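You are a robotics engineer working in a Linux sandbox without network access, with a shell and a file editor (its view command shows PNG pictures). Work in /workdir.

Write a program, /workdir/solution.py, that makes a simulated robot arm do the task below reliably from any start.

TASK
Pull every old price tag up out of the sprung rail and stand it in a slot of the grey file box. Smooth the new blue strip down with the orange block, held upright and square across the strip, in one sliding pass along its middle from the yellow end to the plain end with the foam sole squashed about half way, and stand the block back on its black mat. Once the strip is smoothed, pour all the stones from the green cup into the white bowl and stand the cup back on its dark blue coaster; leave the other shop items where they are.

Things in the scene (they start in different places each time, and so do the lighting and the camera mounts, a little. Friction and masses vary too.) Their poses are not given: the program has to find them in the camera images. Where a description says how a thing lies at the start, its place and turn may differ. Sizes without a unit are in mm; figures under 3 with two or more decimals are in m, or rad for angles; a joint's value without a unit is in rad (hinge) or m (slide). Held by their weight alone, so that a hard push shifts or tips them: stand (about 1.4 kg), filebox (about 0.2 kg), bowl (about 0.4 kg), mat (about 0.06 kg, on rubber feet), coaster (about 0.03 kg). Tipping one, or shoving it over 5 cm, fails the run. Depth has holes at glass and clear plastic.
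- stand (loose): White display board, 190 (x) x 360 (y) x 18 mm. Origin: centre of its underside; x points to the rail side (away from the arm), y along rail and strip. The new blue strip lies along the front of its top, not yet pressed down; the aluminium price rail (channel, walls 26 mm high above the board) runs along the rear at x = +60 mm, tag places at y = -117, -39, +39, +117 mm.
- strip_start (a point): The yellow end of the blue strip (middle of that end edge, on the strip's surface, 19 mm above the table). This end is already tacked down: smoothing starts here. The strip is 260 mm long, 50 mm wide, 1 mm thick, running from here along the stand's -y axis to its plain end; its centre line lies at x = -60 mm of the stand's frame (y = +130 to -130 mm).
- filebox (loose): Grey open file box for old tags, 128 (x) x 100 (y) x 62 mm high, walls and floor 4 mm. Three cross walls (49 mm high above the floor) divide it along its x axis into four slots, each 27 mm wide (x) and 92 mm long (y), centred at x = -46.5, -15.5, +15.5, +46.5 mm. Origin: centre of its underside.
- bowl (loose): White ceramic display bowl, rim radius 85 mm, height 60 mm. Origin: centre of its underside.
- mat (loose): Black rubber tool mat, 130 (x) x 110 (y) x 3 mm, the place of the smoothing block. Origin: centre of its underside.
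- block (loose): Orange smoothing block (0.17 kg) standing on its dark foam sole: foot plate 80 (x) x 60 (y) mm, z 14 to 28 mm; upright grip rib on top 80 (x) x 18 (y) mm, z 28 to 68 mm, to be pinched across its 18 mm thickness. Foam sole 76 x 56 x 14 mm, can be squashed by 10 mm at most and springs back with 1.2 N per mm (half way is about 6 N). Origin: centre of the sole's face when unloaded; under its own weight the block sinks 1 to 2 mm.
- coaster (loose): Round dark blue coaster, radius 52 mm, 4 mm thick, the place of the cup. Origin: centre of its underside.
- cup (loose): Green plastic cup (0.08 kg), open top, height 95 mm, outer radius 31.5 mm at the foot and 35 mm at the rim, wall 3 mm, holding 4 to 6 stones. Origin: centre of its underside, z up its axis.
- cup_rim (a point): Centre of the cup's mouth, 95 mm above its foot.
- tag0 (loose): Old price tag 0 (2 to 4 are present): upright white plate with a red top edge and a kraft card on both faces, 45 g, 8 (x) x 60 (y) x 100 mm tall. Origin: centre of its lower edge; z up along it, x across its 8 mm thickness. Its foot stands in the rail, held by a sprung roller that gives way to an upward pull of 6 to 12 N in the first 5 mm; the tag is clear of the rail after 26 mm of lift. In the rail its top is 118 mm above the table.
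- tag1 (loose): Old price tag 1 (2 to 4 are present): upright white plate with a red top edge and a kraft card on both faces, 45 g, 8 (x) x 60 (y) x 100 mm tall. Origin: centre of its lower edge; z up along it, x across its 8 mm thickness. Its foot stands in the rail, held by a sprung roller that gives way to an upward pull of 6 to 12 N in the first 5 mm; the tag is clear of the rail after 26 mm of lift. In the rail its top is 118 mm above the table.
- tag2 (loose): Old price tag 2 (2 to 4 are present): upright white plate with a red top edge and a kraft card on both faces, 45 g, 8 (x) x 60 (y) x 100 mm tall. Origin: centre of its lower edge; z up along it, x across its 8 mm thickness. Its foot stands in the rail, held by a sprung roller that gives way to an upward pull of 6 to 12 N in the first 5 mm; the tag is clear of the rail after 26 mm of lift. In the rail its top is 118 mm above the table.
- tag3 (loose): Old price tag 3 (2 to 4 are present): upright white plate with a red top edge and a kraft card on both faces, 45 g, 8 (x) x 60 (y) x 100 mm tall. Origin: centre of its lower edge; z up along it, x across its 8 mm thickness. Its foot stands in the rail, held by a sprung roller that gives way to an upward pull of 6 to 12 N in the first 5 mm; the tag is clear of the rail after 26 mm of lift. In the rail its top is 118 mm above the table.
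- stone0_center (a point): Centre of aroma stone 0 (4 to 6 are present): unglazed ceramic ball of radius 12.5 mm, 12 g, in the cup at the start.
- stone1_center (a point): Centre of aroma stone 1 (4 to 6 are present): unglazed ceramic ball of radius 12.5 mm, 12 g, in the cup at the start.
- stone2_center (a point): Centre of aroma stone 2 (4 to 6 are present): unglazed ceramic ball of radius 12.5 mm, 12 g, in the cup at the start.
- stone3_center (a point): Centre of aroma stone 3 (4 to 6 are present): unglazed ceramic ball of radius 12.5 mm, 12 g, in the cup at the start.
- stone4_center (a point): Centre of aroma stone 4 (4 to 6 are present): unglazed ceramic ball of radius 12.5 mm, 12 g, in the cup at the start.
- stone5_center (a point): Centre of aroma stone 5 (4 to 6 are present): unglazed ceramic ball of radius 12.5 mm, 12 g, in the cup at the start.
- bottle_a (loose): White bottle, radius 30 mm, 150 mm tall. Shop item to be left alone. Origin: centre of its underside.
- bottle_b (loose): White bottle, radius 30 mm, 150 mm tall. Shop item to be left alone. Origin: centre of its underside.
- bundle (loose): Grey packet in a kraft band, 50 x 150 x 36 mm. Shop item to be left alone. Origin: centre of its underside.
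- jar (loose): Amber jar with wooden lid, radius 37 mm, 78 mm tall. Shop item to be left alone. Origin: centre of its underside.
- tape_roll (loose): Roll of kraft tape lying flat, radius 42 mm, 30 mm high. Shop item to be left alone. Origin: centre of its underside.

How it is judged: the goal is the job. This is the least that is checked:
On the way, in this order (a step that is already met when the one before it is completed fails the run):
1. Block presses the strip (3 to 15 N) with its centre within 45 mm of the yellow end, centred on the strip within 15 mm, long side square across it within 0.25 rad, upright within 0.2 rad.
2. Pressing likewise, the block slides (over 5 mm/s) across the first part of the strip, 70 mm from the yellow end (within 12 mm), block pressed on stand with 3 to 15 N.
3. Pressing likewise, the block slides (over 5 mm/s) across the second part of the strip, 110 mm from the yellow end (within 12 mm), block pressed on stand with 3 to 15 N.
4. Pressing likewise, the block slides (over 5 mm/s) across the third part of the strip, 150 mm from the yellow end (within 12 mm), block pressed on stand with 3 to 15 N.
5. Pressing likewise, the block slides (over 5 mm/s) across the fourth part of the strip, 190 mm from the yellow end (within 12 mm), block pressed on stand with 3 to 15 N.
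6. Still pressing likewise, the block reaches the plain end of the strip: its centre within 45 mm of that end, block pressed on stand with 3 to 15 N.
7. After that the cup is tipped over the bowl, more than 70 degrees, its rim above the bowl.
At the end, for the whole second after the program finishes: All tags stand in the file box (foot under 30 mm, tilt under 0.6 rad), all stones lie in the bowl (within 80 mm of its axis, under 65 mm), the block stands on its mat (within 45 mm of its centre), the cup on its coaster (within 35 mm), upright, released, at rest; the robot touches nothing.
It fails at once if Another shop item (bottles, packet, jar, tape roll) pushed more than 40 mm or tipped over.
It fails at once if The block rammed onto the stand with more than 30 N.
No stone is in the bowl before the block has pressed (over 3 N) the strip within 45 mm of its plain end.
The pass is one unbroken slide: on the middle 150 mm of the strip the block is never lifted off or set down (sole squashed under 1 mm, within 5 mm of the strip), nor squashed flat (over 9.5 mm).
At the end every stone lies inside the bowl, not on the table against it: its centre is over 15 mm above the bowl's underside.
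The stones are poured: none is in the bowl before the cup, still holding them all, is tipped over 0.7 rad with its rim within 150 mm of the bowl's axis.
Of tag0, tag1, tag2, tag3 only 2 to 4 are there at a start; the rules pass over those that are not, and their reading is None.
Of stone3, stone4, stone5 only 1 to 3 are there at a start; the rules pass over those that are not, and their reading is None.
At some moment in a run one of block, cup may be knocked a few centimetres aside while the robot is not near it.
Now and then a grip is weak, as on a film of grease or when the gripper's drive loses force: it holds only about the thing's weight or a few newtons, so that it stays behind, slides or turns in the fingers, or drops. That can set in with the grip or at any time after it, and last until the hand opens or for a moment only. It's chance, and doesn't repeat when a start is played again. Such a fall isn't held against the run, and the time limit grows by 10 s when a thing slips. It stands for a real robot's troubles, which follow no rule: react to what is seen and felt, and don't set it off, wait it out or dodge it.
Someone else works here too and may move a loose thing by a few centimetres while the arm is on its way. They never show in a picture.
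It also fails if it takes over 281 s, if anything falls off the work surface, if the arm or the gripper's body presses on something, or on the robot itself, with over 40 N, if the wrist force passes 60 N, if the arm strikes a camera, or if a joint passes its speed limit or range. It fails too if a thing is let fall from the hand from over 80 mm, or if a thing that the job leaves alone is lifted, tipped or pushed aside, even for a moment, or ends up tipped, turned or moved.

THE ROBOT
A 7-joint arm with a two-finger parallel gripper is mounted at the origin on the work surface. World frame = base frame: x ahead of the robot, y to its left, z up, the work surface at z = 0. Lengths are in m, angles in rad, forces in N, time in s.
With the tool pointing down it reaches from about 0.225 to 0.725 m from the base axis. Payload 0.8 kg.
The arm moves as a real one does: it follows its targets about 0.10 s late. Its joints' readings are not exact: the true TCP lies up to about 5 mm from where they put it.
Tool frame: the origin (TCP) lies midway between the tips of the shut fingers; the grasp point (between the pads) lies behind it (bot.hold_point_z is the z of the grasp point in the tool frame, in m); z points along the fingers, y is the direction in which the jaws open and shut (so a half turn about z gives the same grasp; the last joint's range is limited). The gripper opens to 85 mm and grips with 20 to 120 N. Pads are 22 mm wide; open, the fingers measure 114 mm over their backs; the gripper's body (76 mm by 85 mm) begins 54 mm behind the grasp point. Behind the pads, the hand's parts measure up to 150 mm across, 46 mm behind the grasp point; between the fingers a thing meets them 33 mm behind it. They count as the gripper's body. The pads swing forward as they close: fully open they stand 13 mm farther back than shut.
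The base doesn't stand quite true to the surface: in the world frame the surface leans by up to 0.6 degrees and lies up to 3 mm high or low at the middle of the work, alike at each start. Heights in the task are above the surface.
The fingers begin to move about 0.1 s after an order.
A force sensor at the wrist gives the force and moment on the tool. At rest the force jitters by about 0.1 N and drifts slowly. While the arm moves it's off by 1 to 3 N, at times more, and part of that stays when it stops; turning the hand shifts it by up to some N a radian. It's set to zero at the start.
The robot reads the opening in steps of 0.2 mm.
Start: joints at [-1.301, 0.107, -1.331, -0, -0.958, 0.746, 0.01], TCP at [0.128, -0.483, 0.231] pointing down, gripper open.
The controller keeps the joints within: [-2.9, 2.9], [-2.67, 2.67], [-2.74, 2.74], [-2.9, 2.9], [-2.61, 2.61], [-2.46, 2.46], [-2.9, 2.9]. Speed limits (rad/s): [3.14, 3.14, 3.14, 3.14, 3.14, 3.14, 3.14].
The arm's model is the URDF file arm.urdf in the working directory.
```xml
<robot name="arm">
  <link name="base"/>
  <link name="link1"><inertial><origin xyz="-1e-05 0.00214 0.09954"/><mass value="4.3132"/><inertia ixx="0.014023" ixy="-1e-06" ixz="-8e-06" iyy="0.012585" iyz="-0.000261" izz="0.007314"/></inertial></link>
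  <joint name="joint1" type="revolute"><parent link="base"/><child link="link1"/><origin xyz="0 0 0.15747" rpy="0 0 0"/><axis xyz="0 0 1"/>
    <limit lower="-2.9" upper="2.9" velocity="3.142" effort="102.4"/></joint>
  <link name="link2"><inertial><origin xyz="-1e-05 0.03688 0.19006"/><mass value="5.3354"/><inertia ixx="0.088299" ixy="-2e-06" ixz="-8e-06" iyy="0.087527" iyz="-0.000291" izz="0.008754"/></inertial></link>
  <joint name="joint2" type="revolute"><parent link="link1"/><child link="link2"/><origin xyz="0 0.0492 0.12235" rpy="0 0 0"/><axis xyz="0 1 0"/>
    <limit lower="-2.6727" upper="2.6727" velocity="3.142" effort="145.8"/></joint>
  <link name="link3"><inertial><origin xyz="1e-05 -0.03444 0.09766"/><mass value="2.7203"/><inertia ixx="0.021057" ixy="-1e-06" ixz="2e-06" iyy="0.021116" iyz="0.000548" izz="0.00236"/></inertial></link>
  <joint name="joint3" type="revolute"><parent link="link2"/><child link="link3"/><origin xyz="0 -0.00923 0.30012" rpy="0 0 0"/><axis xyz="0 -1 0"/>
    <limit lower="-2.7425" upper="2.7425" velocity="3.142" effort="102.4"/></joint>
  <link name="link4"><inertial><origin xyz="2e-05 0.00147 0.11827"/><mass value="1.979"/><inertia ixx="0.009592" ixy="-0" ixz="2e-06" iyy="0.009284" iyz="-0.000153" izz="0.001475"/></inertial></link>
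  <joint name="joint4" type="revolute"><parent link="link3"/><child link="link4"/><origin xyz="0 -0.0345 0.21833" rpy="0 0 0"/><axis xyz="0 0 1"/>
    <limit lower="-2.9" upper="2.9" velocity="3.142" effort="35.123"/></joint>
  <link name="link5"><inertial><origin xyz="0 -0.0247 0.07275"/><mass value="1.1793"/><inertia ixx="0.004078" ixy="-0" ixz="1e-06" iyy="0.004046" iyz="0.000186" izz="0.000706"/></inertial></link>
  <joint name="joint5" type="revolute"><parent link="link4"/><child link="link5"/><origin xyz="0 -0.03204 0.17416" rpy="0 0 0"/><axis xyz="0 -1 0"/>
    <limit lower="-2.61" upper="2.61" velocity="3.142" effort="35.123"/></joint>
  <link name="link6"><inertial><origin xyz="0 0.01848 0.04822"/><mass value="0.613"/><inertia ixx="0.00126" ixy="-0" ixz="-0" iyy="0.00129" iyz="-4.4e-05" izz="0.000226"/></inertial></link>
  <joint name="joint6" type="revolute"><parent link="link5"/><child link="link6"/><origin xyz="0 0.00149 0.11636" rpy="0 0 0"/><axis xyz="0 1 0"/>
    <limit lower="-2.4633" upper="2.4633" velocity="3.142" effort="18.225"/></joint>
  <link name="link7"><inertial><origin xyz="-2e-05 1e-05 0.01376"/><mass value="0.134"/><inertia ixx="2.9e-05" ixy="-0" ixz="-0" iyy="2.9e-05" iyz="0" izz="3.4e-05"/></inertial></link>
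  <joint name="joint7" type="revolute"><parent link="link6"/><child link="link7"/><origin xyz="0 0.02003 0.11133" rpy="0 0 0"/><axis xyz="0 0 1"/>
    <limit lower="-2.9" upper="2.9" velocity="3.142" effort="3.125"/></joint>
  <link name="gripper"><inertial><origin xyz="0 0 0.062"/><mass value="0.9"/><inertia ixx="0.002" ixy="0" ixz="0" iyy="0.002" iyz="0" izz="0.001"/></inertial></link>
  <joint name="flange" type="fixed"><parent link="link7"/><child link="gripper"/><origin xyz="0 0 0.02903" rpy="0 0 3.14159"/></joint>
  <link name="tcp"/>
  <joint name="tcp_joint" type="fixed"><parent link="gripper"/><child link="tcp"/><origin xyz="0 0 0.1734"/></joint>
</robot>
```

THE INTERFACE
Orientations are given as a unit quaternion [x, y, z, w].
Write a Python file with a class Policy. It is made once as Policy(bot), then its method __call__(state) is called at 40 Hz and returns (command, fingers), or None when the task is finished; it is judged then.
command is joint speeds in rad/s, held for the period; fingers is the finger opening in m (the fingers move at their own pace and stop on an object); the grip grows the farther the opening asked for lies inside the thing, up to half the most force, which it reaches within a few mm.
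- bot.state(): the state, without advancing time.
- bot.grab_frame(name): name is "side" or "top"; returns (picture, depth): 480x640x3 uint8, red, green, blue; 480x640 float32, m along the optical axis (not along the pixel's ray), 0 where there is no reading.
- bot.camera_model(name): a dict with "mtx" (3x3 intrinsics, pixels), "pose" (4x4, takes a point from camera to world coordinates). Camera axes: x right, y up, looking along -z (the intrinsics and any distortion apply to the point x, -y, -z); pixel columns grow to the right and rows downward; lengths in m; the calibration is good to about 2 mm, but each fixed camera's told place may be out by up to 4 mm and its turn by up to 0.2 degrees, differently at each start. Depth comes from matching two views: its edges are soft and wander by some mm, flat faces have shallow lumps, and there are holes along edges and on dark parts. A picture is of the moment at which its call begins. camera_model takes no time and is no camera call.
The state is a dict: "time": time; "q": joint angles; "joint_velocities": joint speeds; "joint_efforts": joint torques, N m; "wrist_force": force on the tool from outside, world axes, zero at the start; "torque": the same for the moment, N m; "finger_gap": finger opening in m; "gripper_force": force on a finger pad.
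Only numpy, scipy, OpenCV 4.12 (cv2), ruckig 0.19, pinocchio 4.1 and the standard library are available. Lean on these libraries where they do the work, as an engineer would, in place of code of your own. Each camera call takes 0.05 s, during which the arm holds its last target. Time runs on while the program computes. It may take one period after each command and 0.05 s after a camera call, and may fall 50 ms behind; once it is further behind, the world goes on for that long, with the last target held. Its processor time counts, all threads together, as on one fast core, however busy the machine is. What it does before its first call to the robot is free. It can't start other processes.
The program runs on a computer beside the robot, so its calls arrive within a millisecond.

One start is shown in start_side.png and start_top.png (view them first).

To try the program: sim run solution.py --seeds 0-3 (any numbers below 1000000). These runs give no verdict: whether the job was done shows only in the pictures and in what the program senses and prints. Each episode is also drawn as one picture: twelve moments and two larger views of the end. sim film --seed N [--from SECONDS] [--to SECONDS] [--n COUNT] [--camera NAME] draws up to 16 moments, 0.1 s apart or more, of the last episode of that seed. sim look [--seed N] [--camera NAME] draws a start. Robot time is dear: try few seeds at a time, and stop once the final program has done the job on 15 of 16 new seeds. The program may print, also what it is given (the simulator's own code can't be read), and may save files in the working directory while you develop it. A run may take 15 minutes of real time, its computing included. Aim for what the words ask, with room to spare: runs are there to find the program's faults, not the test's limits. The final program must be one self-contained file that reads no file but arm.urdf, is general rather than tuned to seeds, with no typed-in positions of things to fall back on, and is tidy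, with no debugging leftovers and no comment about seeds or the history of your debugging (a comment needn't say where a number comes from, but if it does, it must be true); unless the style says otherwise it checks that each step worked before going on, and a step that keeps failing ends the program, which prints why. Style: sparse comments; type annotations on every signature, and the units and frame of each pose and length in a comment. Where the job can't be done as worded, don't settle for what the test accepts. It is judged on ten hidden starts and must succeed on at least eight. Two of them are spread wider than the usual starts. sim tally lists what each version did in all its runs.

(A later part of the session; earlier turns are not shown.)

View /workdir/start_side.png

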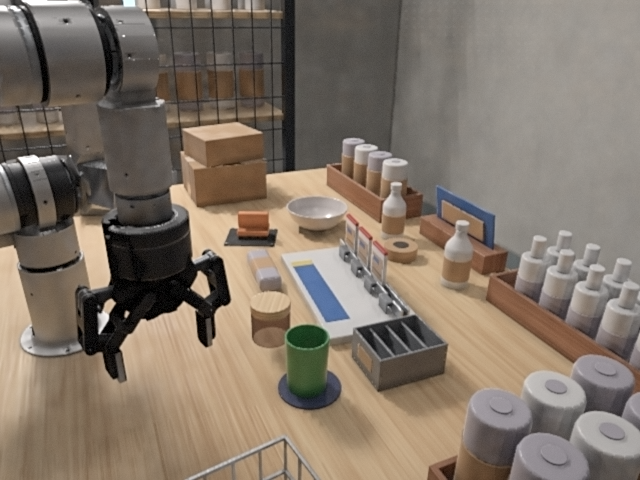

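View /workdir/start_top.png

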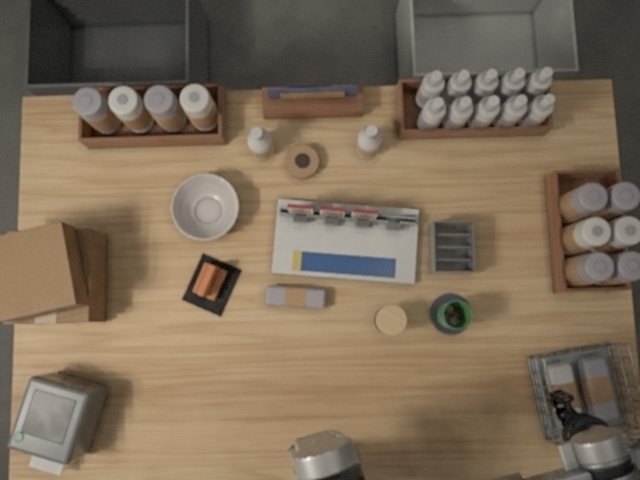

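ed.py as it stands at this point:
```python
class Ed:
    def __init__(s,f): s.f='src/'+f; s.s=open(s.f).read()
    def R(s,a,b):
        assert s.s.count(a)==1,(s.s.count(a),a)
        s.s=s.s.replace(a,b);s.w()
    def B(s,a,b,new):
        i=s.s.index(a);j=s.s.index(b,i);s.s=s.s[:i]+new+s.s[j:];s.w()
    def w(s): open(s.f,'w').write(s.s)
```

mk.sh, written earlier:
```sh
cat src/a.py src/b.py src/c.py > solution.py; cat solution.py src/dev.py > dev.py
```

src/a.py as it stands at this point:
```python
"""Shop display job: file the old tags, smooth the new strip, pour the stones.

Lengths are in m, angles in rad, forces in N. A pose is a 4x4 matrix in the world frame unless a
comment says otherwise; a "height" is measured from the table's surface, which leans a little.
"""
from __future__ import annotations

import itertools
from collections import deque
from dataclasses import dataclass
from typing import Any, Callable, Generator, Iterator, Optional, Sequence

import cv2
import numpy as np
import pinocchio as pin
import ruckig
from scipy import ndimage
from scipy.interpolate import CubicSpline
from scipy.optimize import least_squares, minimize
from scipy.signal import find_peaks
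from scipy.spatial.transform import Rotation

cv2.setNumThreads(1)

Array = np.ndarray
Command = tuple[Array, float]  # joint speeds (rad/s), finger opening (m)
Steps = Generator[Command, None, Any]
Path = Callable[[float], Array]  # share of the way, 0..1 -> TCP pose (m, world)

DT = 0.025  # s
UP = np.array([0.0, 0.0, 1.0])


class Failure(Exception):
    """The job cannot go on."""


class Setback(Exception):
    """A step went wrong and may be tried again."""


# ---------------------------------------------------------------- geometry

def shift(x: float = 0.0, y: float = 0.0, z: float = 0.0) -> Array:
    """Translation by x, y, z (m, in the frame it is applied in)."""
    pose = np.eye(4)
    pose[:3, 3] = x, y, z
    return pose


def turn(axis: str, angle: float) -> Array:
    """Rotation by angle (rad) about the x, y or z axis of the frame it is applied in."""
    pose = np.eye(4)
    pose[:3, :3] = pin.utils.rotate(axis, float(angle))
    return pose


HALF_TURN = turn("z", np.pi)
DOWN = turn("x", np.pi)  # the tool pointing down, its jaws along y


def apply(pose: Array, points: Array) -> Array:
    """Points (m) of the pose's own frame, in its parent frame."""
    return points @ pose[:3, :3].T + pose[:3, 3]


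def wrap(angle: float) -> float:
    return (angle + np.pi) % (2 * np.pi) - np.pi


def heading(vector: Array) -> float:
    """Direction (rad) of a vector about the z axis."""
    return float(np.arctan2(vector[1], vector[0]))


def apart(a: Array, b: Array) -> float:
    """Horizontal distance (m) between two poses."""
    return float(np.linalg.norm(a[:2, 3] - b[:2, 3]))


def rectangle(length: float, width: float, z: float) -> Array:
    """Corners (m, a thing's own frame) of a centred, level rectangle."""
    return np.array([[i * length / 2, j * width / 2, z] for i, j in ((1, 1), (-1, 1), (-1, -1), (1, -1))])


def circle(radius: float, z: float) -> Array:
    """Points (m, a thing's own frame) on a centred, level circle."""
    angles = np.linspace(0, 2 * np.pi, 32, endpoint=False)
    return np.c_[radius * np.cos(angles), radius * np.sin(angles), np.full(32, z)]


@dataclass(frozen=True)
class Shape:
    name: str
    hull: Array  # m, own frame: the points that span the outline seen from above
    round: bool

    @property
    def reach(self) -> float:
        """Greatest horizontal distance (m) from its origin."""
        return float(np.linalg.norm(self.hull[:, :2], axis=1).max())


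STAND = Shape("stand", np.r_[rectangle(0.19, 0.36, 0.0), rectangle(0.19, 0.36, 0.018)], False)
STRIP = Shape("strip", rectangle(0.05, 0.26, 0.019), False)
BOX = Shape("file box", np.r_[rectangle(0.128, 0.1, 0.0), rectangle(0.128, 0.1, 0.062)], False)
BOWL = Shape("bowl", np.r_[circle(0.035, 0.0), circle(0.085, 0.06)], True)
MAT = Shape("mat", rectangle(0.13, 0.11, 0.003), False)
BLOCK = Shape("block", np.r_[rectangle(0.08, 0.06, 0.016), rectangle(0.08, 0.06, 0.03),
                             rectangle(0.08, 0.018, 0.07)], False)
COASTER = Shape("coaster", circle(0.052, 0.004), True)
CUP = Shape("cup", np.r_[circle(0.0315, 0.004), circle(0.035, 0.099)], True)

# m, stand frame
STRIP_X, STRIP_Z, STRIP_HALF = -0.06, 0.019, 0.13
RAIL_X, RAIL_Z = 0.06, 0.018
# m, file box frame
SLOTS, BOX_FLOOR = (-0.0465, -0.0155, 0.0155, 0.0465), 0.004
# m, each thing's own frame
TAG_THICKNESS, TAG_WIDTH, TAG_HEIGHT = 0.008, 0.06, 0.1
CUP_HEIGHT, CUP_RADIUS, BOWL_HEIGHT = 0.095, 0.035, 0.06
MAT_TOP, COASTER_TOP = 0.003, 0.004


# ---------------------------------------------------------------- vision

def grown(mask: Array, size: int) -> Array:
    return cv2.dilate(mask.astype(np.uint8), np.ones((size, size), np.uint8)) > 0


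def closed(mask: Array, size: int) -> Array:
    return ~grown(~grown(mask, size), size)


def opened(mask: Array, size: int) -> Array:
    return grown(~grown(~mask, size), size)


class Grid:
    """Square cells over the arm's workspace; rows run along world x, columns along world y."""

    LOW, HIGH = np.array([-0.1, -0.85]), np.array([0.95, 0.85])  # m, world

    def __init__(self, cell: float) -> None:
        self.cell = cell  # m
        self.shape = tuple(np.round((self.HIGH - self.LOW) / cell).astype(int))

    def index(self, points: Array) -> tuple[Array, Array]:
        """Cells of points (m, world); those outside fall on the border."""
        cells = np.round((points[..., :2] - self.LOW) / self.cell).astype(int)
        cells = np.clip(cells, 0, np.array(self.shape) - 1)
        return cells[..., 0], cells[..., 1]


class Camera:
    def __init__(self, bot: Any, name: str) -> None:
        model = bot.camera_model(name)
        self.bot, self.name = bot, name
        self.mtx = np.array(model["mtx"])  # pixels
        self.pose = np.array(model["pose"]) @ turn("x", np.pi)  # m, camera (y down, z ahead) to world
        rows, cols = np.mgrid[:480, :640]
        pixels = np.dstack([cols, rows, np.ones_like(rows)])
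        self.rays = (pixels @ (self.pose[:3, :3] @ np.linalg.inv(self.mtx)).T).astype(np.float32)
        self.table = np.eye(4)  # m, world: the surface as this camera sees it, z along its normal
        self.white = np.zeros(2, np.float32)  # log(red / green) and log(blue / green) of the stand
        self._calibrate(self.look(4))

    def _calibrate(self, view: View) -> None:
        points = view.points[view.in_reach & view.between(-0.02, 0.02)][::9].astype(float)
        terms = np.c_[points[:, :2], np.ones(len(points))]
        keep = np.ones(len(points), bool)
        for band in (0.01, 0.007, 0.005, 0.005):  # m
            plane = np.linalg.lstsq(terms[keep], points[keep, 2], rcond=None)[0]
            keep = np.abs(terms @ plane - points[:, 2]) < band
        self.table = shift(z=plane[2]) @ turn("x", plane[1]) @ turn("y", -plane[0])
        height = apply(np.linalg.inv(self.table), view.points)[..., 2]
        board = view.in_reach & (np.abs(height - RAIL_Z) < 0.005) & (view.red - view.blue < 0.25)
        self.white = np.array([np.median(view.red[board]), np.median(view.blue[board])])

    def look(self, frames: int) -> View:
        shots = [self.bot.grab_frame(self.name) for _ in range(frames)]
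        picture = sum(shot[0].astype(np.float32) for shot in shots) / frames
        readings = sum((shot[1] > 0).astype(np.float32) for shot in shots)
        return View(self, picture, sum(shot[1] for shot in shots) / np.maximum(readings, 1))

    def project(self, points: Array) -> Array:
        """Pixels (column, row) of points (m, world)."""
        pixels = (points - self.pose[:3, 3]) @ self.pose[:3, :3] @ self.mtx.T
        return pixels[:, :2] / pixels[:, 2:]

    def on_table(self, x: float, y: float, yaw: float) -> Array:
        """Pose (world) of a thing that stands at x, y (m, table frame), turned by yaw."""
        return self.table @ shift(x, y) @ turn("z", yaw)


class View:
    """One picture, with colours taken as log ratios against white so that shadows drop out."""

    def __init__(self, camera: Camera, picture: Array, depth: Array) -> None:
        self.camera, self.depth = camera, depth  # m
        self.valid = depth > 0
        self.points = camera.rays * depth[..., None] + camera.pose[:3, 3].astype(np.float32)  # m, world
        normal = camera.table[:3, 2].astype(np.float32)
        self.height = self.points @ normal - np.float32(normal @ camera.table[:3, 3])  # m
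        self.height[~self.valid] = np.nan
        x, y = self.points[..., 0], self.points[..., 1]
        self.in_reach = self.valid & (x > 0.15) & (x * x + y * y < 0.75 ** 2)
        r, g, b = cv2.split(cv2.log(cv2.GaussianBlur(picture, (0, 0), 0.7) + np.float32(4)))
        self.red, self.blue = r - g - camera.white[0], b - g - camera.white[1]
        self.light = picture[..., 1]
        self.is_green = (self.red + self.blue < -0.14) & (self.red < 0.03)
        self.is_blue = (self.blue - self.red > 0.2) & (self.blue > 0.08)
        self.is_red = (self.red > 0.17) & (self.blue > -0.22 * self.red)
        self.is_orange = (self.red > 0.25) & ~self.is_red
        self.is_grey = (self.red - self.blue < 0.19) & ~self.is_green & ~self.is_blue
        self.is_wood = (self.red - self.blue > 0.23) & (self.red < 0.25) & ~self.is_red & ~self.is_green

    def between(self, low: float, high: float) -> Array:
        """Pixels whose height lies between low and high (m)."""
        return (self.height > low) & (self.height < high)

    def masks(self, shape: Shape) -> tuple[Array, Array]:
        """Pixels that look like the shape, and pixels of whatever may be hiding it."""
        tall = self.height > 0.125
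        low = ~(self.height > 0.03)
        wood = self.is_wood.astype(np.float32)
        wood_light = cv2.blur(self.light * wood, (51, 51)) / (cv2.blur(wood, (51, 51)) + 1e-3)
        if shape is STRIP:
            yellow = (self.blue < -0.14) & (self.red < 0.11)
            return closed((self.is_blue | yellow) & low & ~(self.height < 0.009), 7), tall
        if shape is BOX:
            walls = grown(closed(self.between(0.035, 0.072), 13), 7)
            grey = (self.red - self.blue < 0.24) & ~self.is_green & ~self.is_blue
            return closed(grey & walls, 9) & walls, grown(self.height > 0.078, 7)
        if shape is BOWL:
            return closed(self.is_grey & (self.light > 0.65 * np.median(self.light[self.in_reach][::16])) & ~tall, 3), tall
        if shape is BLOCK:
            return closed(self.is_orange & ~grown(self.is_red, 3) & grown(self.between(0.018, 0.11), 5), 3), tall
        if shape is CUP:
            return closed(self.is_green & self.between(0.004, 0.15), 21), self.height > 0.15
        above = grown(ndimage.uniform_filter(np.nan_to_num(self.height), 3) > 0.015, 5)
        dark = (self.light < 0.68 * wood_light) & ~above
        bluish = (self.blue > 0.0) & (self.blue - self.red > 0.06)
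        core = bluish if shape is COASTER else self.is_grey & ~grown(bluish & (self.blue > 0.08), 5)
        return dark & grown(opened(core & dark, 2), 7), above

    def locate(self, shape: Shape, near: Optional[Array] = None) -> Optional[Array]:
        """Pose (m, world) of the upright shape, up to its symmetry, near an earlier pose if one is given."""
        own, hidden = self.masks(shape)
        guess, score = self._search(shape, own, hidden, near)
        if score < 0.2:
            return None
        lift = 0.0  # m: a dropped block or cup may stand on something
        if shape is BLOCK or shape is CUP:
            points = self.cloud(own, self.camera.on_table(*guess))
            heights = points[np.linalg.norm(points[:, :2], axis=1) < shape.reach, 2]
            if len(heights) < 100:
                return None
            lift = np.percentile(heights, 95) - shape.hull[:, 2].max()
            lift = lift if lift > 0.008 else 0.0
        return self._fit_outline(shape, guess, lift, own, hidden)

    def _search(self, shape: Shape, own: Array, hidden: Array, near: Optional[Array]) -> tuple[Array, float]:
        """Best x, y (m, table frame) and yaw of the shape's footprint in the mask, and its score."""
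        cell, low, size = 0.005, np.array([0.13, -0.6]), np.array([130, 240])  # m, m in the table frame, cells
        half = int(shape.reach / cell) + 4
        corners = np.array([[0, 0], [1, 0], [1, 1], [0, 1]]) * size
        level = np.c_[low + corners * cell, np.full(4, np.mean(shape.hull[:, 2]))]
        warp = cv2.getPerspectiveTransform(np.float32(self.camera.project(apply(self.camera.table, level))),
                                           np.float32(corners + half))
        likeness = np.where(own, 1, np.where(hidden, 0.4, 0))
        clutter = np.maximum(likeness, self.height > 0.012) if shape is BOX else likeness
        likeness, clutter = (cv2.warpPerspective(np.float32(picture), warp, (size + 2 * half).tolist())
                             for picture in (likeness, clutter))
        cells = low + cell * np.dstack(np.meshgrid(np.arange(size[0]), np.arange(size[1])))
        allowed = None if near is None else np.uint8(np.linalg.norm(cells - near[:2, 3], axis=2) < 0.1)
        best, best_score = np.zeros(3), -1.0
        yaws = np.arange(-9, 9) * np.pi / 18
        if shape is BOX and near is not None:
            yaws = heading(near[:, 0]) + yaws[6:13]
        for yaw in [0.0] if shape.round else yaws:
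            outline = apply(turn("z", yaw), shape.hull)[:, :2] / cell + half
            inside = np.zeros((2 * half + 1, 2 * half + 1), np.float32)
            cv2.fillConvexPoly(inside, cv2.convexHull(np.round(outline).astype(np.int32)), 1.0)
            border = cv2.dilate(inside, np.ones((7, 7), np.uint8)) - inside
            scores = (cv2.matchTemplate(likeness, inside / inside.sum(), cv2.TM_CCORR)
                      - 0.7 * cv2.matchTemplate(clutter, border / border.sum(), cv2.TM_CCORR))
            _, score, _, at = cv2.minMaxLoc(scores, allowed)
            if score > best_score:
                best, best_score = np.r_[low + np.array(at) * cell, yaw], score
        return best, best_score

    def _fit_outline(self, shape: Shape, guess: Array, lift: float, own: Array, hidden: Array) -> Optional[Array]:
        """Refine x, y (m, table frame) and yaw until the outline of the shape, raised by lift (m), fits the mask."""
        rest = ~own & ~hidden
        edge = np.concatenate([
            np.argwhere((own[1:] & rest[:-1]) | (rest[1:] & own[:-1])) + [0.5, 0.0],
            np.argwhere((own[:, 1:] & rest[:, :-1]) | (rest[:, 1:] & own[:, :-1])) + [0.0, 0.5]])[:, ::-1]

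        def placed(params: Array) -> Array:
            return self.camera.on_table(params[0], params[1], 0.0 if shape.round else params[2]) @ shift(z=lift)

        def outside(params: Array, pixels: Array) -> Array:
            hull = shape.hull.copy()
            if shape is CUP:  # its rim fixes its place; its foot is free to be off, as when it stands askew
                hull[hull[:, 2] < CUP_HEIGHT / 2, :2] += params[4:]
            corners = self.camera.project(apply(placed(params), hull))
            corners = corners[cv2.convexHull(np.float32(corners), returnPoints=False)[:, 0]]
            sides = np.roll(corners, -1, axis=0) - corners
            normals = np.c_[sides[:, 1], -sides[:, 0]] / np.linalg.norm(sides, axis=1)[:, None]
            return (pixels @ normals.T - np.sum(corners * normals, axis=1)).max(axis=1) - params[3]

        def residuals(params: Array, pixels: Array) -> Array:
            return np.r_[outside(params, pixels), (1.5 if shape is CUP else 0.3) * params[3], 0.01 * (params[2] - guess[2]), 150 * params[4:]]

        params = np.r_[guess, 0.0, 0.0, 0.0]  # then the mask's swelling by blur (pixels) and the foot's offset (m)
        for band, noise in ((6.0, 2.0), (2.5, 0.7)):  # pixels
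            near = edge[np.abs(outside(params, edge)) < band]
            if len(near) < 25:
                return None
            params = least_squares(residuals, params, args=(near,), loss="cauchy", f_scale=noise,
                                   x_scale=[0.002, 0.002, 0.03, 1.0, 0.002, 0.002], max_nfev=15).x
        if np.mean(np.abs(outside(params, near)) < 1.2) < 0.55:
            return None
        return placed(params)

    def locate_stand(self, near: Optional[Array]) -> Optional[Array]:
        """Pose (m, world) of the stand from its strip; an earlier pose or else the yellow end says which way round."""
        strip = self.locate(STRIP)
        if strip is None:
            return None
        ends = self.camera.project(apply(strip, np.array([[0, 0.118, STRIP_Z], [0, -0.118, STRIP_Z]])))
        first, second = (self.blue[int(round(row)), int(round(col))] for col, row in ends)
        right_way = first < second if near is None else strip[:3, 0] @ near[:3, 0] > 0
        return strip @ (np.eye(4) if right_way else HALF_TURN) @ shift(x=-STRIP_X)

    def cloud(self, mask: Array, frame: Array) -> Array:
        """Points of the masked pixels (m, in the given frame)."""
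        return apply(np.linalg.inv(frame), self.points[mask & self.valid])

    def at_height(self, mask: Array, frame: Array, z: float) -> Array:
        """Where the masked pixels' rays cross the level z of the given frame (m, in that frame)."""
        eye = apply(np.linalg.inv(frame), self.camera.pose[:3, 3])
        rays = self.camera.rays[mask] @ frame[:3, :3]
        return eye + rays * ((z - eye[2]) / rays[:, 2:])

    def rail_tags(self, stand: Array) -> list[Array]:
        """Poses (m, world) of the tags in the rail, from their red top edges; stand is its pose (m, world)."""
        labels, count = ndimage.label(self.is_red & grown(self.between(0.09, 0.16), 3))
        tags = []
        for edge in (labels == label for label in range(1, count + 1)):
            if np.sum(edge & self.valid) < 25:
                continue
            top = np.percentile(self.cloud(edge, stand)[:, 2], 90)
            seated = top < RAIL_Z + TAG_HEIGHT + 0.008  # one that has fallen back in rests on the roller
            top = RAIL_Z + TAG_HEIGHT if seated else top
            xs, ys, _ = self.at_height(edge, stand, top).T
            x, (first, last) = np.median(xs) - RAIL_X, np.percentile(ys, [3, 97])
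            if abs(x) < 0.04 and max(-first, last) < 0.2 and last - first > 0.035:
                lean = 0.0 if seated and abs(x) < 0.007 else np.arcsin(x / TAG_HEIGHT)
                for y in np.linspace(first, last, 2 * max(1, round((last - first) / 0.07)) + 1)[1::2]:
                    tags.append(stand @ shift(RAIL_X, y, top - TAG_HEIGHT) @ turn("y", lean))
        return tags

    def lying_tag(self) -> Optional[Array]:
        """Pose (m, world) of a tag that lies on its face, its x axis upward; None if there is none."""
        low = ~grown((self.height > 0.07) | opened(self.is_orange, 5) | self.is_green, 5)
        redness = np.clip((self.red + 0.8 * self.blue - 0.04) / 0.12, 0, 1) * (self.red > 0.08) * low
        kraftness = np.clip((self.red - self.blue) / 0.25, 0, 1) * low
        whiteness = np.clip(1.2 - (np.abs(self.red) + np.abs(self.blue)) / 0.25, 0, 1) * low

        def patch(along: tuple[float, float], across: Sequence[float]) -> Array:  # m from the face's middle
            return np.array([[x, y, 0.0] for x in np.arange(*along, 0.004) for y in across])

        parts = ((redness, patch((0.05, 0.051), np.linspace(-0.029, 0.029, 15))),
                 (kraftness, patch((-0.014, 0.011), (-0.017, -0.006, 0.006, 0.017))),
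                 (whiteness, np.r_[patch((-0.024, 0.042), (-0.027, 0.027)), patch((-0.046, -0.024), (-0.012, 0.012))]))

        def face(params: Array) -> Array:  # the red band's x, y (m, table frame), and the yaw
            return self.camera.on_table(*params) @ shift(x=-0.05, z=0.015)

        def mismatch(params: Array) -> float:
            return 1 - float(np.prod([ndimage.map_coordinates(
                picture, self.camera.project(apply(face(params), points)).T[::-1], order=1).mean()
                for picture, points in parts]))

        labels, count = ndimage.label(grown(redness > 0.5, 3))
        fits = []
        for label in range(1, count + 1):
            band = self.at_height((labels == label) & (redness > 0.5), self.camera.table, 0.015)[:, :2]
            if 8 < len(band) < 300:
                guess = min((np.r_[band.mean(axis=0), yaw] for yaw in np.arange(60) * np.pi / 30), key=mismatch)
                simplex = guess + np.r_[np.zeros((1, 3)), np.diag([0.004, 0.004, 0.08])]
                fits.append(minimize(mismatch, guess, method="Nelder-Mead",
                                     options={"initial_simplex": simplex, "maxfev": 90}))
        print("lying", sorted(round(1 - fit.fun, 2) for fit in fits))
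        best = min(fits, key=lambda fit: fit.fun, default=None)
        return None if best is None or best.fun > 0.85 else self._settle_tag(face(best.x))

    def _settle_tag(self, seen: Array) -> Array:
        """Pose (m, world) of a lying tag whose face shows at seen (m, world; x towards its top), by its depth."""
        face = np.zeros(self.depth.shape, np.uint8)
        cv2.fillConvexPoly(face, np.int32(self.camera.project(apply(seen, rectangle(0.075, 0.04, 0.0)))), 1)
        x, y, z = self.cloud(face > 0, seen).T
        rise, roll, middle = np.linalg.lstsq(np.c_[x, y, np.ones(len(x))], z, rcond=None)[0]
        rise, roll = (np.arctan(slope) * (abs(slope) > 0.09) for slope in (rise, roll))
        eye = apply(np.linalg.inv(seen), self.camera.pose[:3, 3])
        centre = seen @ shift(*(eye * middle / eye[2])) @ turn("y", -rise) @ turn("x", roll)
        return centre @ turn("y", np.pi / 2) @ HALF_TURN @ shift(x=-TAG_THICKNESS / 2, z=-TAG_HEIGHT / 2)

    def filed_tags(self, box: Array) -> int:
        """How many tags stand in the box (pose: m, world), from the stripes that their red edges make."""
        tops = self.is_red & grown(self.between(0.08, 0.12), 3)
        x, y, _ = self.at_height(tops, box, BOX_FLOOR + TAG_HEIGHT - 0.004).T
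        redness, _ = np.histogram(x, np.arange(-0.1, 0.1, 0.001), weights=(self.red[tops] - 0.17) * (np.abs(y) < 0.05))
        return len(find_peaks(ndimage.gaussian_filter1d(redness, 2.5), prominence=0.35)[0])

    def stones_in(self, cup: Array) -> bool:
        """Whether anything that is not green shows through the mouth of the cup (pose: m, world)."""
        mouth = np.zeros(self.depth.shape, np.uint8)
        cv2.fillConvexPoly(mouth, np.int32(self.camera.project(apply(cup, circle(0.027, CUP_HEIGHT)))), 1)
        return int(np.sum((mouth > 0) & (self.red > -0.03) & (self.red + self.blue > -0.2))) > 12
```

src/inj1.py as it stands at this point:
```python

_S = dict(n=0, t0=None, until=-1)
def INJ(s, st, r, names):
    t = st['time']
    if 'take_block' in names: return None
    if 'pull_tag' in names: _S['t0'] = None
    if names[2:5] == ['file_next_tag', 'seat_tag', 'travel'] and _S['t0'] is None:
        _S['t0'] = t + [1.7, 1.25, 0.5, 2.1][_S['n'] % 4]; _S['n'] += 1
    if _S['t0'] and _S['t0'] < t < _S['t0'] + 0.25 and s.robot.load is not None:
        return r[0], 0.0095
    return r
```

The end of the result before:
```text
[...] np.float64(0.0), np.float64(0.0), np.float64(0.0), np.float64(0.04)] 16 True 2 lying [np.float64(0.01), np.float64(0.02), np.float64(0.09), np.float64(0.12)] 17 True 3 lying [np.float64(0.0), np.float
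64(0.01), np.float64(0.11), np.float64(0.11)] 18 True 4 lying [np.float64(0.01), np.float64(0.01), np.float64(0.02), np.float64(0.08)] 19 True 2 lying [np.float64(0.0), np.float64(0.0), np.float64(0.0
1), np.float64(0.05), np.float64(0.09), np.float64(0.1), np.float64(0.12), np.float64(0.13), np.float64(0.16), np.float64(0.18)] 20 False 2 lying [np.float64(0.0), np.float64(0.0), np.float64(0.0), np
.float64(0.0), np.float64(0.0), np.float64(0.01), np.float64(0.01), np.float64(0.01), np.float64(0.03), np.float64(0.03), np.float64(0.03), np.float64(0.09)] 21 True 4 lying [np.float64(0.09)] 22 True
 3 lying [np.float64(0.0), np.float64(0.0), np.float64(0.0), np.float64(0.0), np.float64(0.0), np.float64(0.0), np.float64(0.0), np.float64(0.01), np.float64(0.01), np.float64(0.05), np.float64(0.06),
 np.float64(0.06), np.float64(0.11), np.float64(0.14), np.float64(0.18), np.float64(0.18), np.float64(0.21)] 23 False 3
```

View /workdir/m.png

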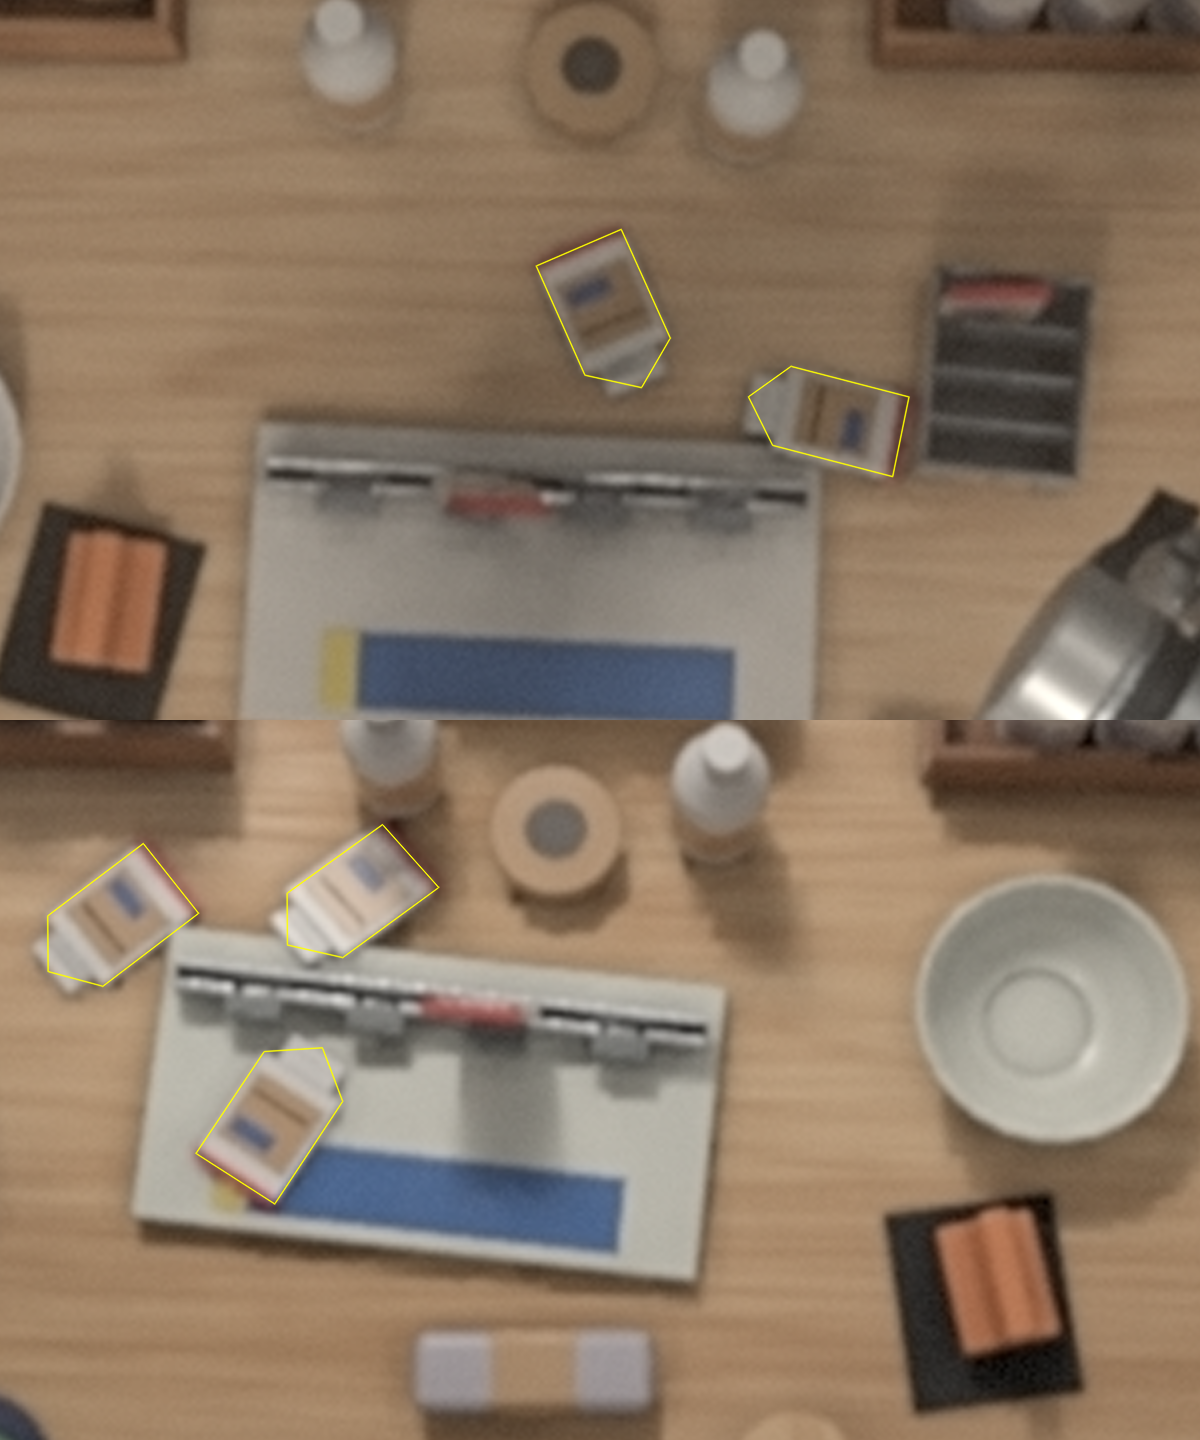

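```bash
cd /workdir; python3 - <<'E'
from ed import Ed
a=Ed('a.py')
a.R("""        print("lying", sorted(round(1 - fit.fun, 2) for fit in fits))
""","")
a.R("best.fun > 0.85","best.fun > 0.73")
a.R("if 8 < len(band) < 300:","if 8 < len(band) < 300 and np.linalg.norm(band.mean(axis=0)) < 0.82:")
a.R("shift(x=-0.05, z=0.015)","shift(x=-0.051, z=0.015)")
a.R("patch((0.05, 0.051)","patch((0.051, 0.052)")
E
sed -i "s/\[1.7, 1.25, 0.5, 2.1\]\[_S\['n'\] % 4\]/([1.7, 1.25, 0.5]+[99]*20)[_S['n']]/" src/inj1.py; sh mk.sh; time sim run dev_inj1.py --seeds 6-8
```

```text
seed 6: ran (82.35 s, 2.35 s of it while the program computed)
  peaks (forces smoothed over 0.04 s; joint_speed as a share of its limit): {'wrist_N': 7.17, 'joint_speed': 0.45}; upsets: ['block knocked at 20.4 s']
  printed:
    14.6 s, filing the tags: the tag slipped out of the fingers.
    24.8 s, filing the tags: the tag slipped out of the fingers.
    34.4 s, filing the tags: the tag slipped out of the fingers.
    seat [ 0.0004 -0.0003 -0.0093] [-0.0052  0.0002  0.0005] 1
    seat [ 0.0003 -0.0003 -0.0011] [-0.0051  0.0002  0.0005] 2
    filed 3 of 4
    73.8 s, filing the tags: there is no route to the next place.
    filed 3 of 4
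    75.2 s, filing the tags: there is no route to the next place.
    filed 3 of 4
    76.7 s, filing the tags: there is no route to the next place.
    filed 3 of 4
    78.0 s, filing the tags: there is no route to the next place.
    filed 3 of 4
    79.4 s, filing the tags: there is no route to the next place.
    filed 3 of 4
    80.7 s, filing the tags: there is no route to the next place.
    Stopped: filing the tags went wrong 6 times running, for the reasons above.
    log logs/1799227329_32710 124 frames 54 of 184 s real
seed 7: ran (131.85 s, 4.15 s of it while the program computed)
  peaks (forces smoothed over 0.04 s; joint_speed as a share of its limit): {'wrist_N': 6.84, 'joint_speed': 0.45}; upsets: ['block knocked at 31.2 s']
  printed:
    13.5 s, filing the tags: the tag slipped out of the fingers.
    19.9 s, filing the tags: the grip on the tag weakened.
    31.4 s, filing the tags: the tag slipped out of the fingers.
    41.1 s, filing the tags: the tag slipped out of the fingers.
    seat [-0.0057 -0.0012 -0.0084] [-0.0081  0.0006 -0.0021] 0
    seat [0.0002 0.0002 0.0004] [-0.0037  0.0002 -0.0021] 1
    filed 2 of 4
    seat [0.0013 0.0013 0.0166] [-0.0037  0.0002 -0.0021] 2
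    filed 2 of 4
    set down [ 0.0004 -0.0003  0.0009]
    119.4 s, filing the tags: there is no way to take the fallen tag.
    filed 2 of 4
    122.2 s, filing the tags: a tag is missing.
    filed 2 of 4
    124.7 s, filing the tags: a tag is missing.
    filed 2 of 4
    126.5 s, filing the tags: a tag is missing.
    filed 2 of 4
    128.3 s, filing the tags: a tag is missing.
    filed 2 of 4
    130.1 s, filing the tags: a tag is missing.
    Stopped: filing the tags went wrong 6 times running, for the reasons above.
    log logs/1799227329_32714 162 frames 68 of 284 s real
seed 8: ran (39.91 s, 2.41 s of it while the program computed)
  peaks (forces smoothed over 0.04 s; joint_speed as a share of its limit): {'wrist_N': 7.16, 'joint_speed': 0.4}; upsets: ['cup knocked at 16.1 s']
  printed:
    16.4 s, filing the tags: the tag slipped out of the fingers.
    27.9 s, filing the tags: the tag slipped out of the fingers.
    filed 1 of 2
    32.1 s, filing the tags: a tag is missing.
    filed 1 of 2
    34.2 s, filing the tags: a tag is missing.
    filed 1 of 2
    36.2 s, filing the tags: a tag is missing.
    filed 1 of 2
    38.3 s, filing the tags: a tag is missing.
    Stopped: filing the tags went wrong 6 times running, for the reasons above.
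    log logs/1799227330_32711 78 frames 34 of 95 s real
seed 6 drawn, picture: /workdir/pics/film_47_6.png
seed 7 drawn, picture: /workdir/pics/film_47_7.png
seed 8 drawn, picture: /workdir/pics/film_47_8.png
3 run

real	4m52.307s
user	0m0.026s
sys	0m0.009s
```

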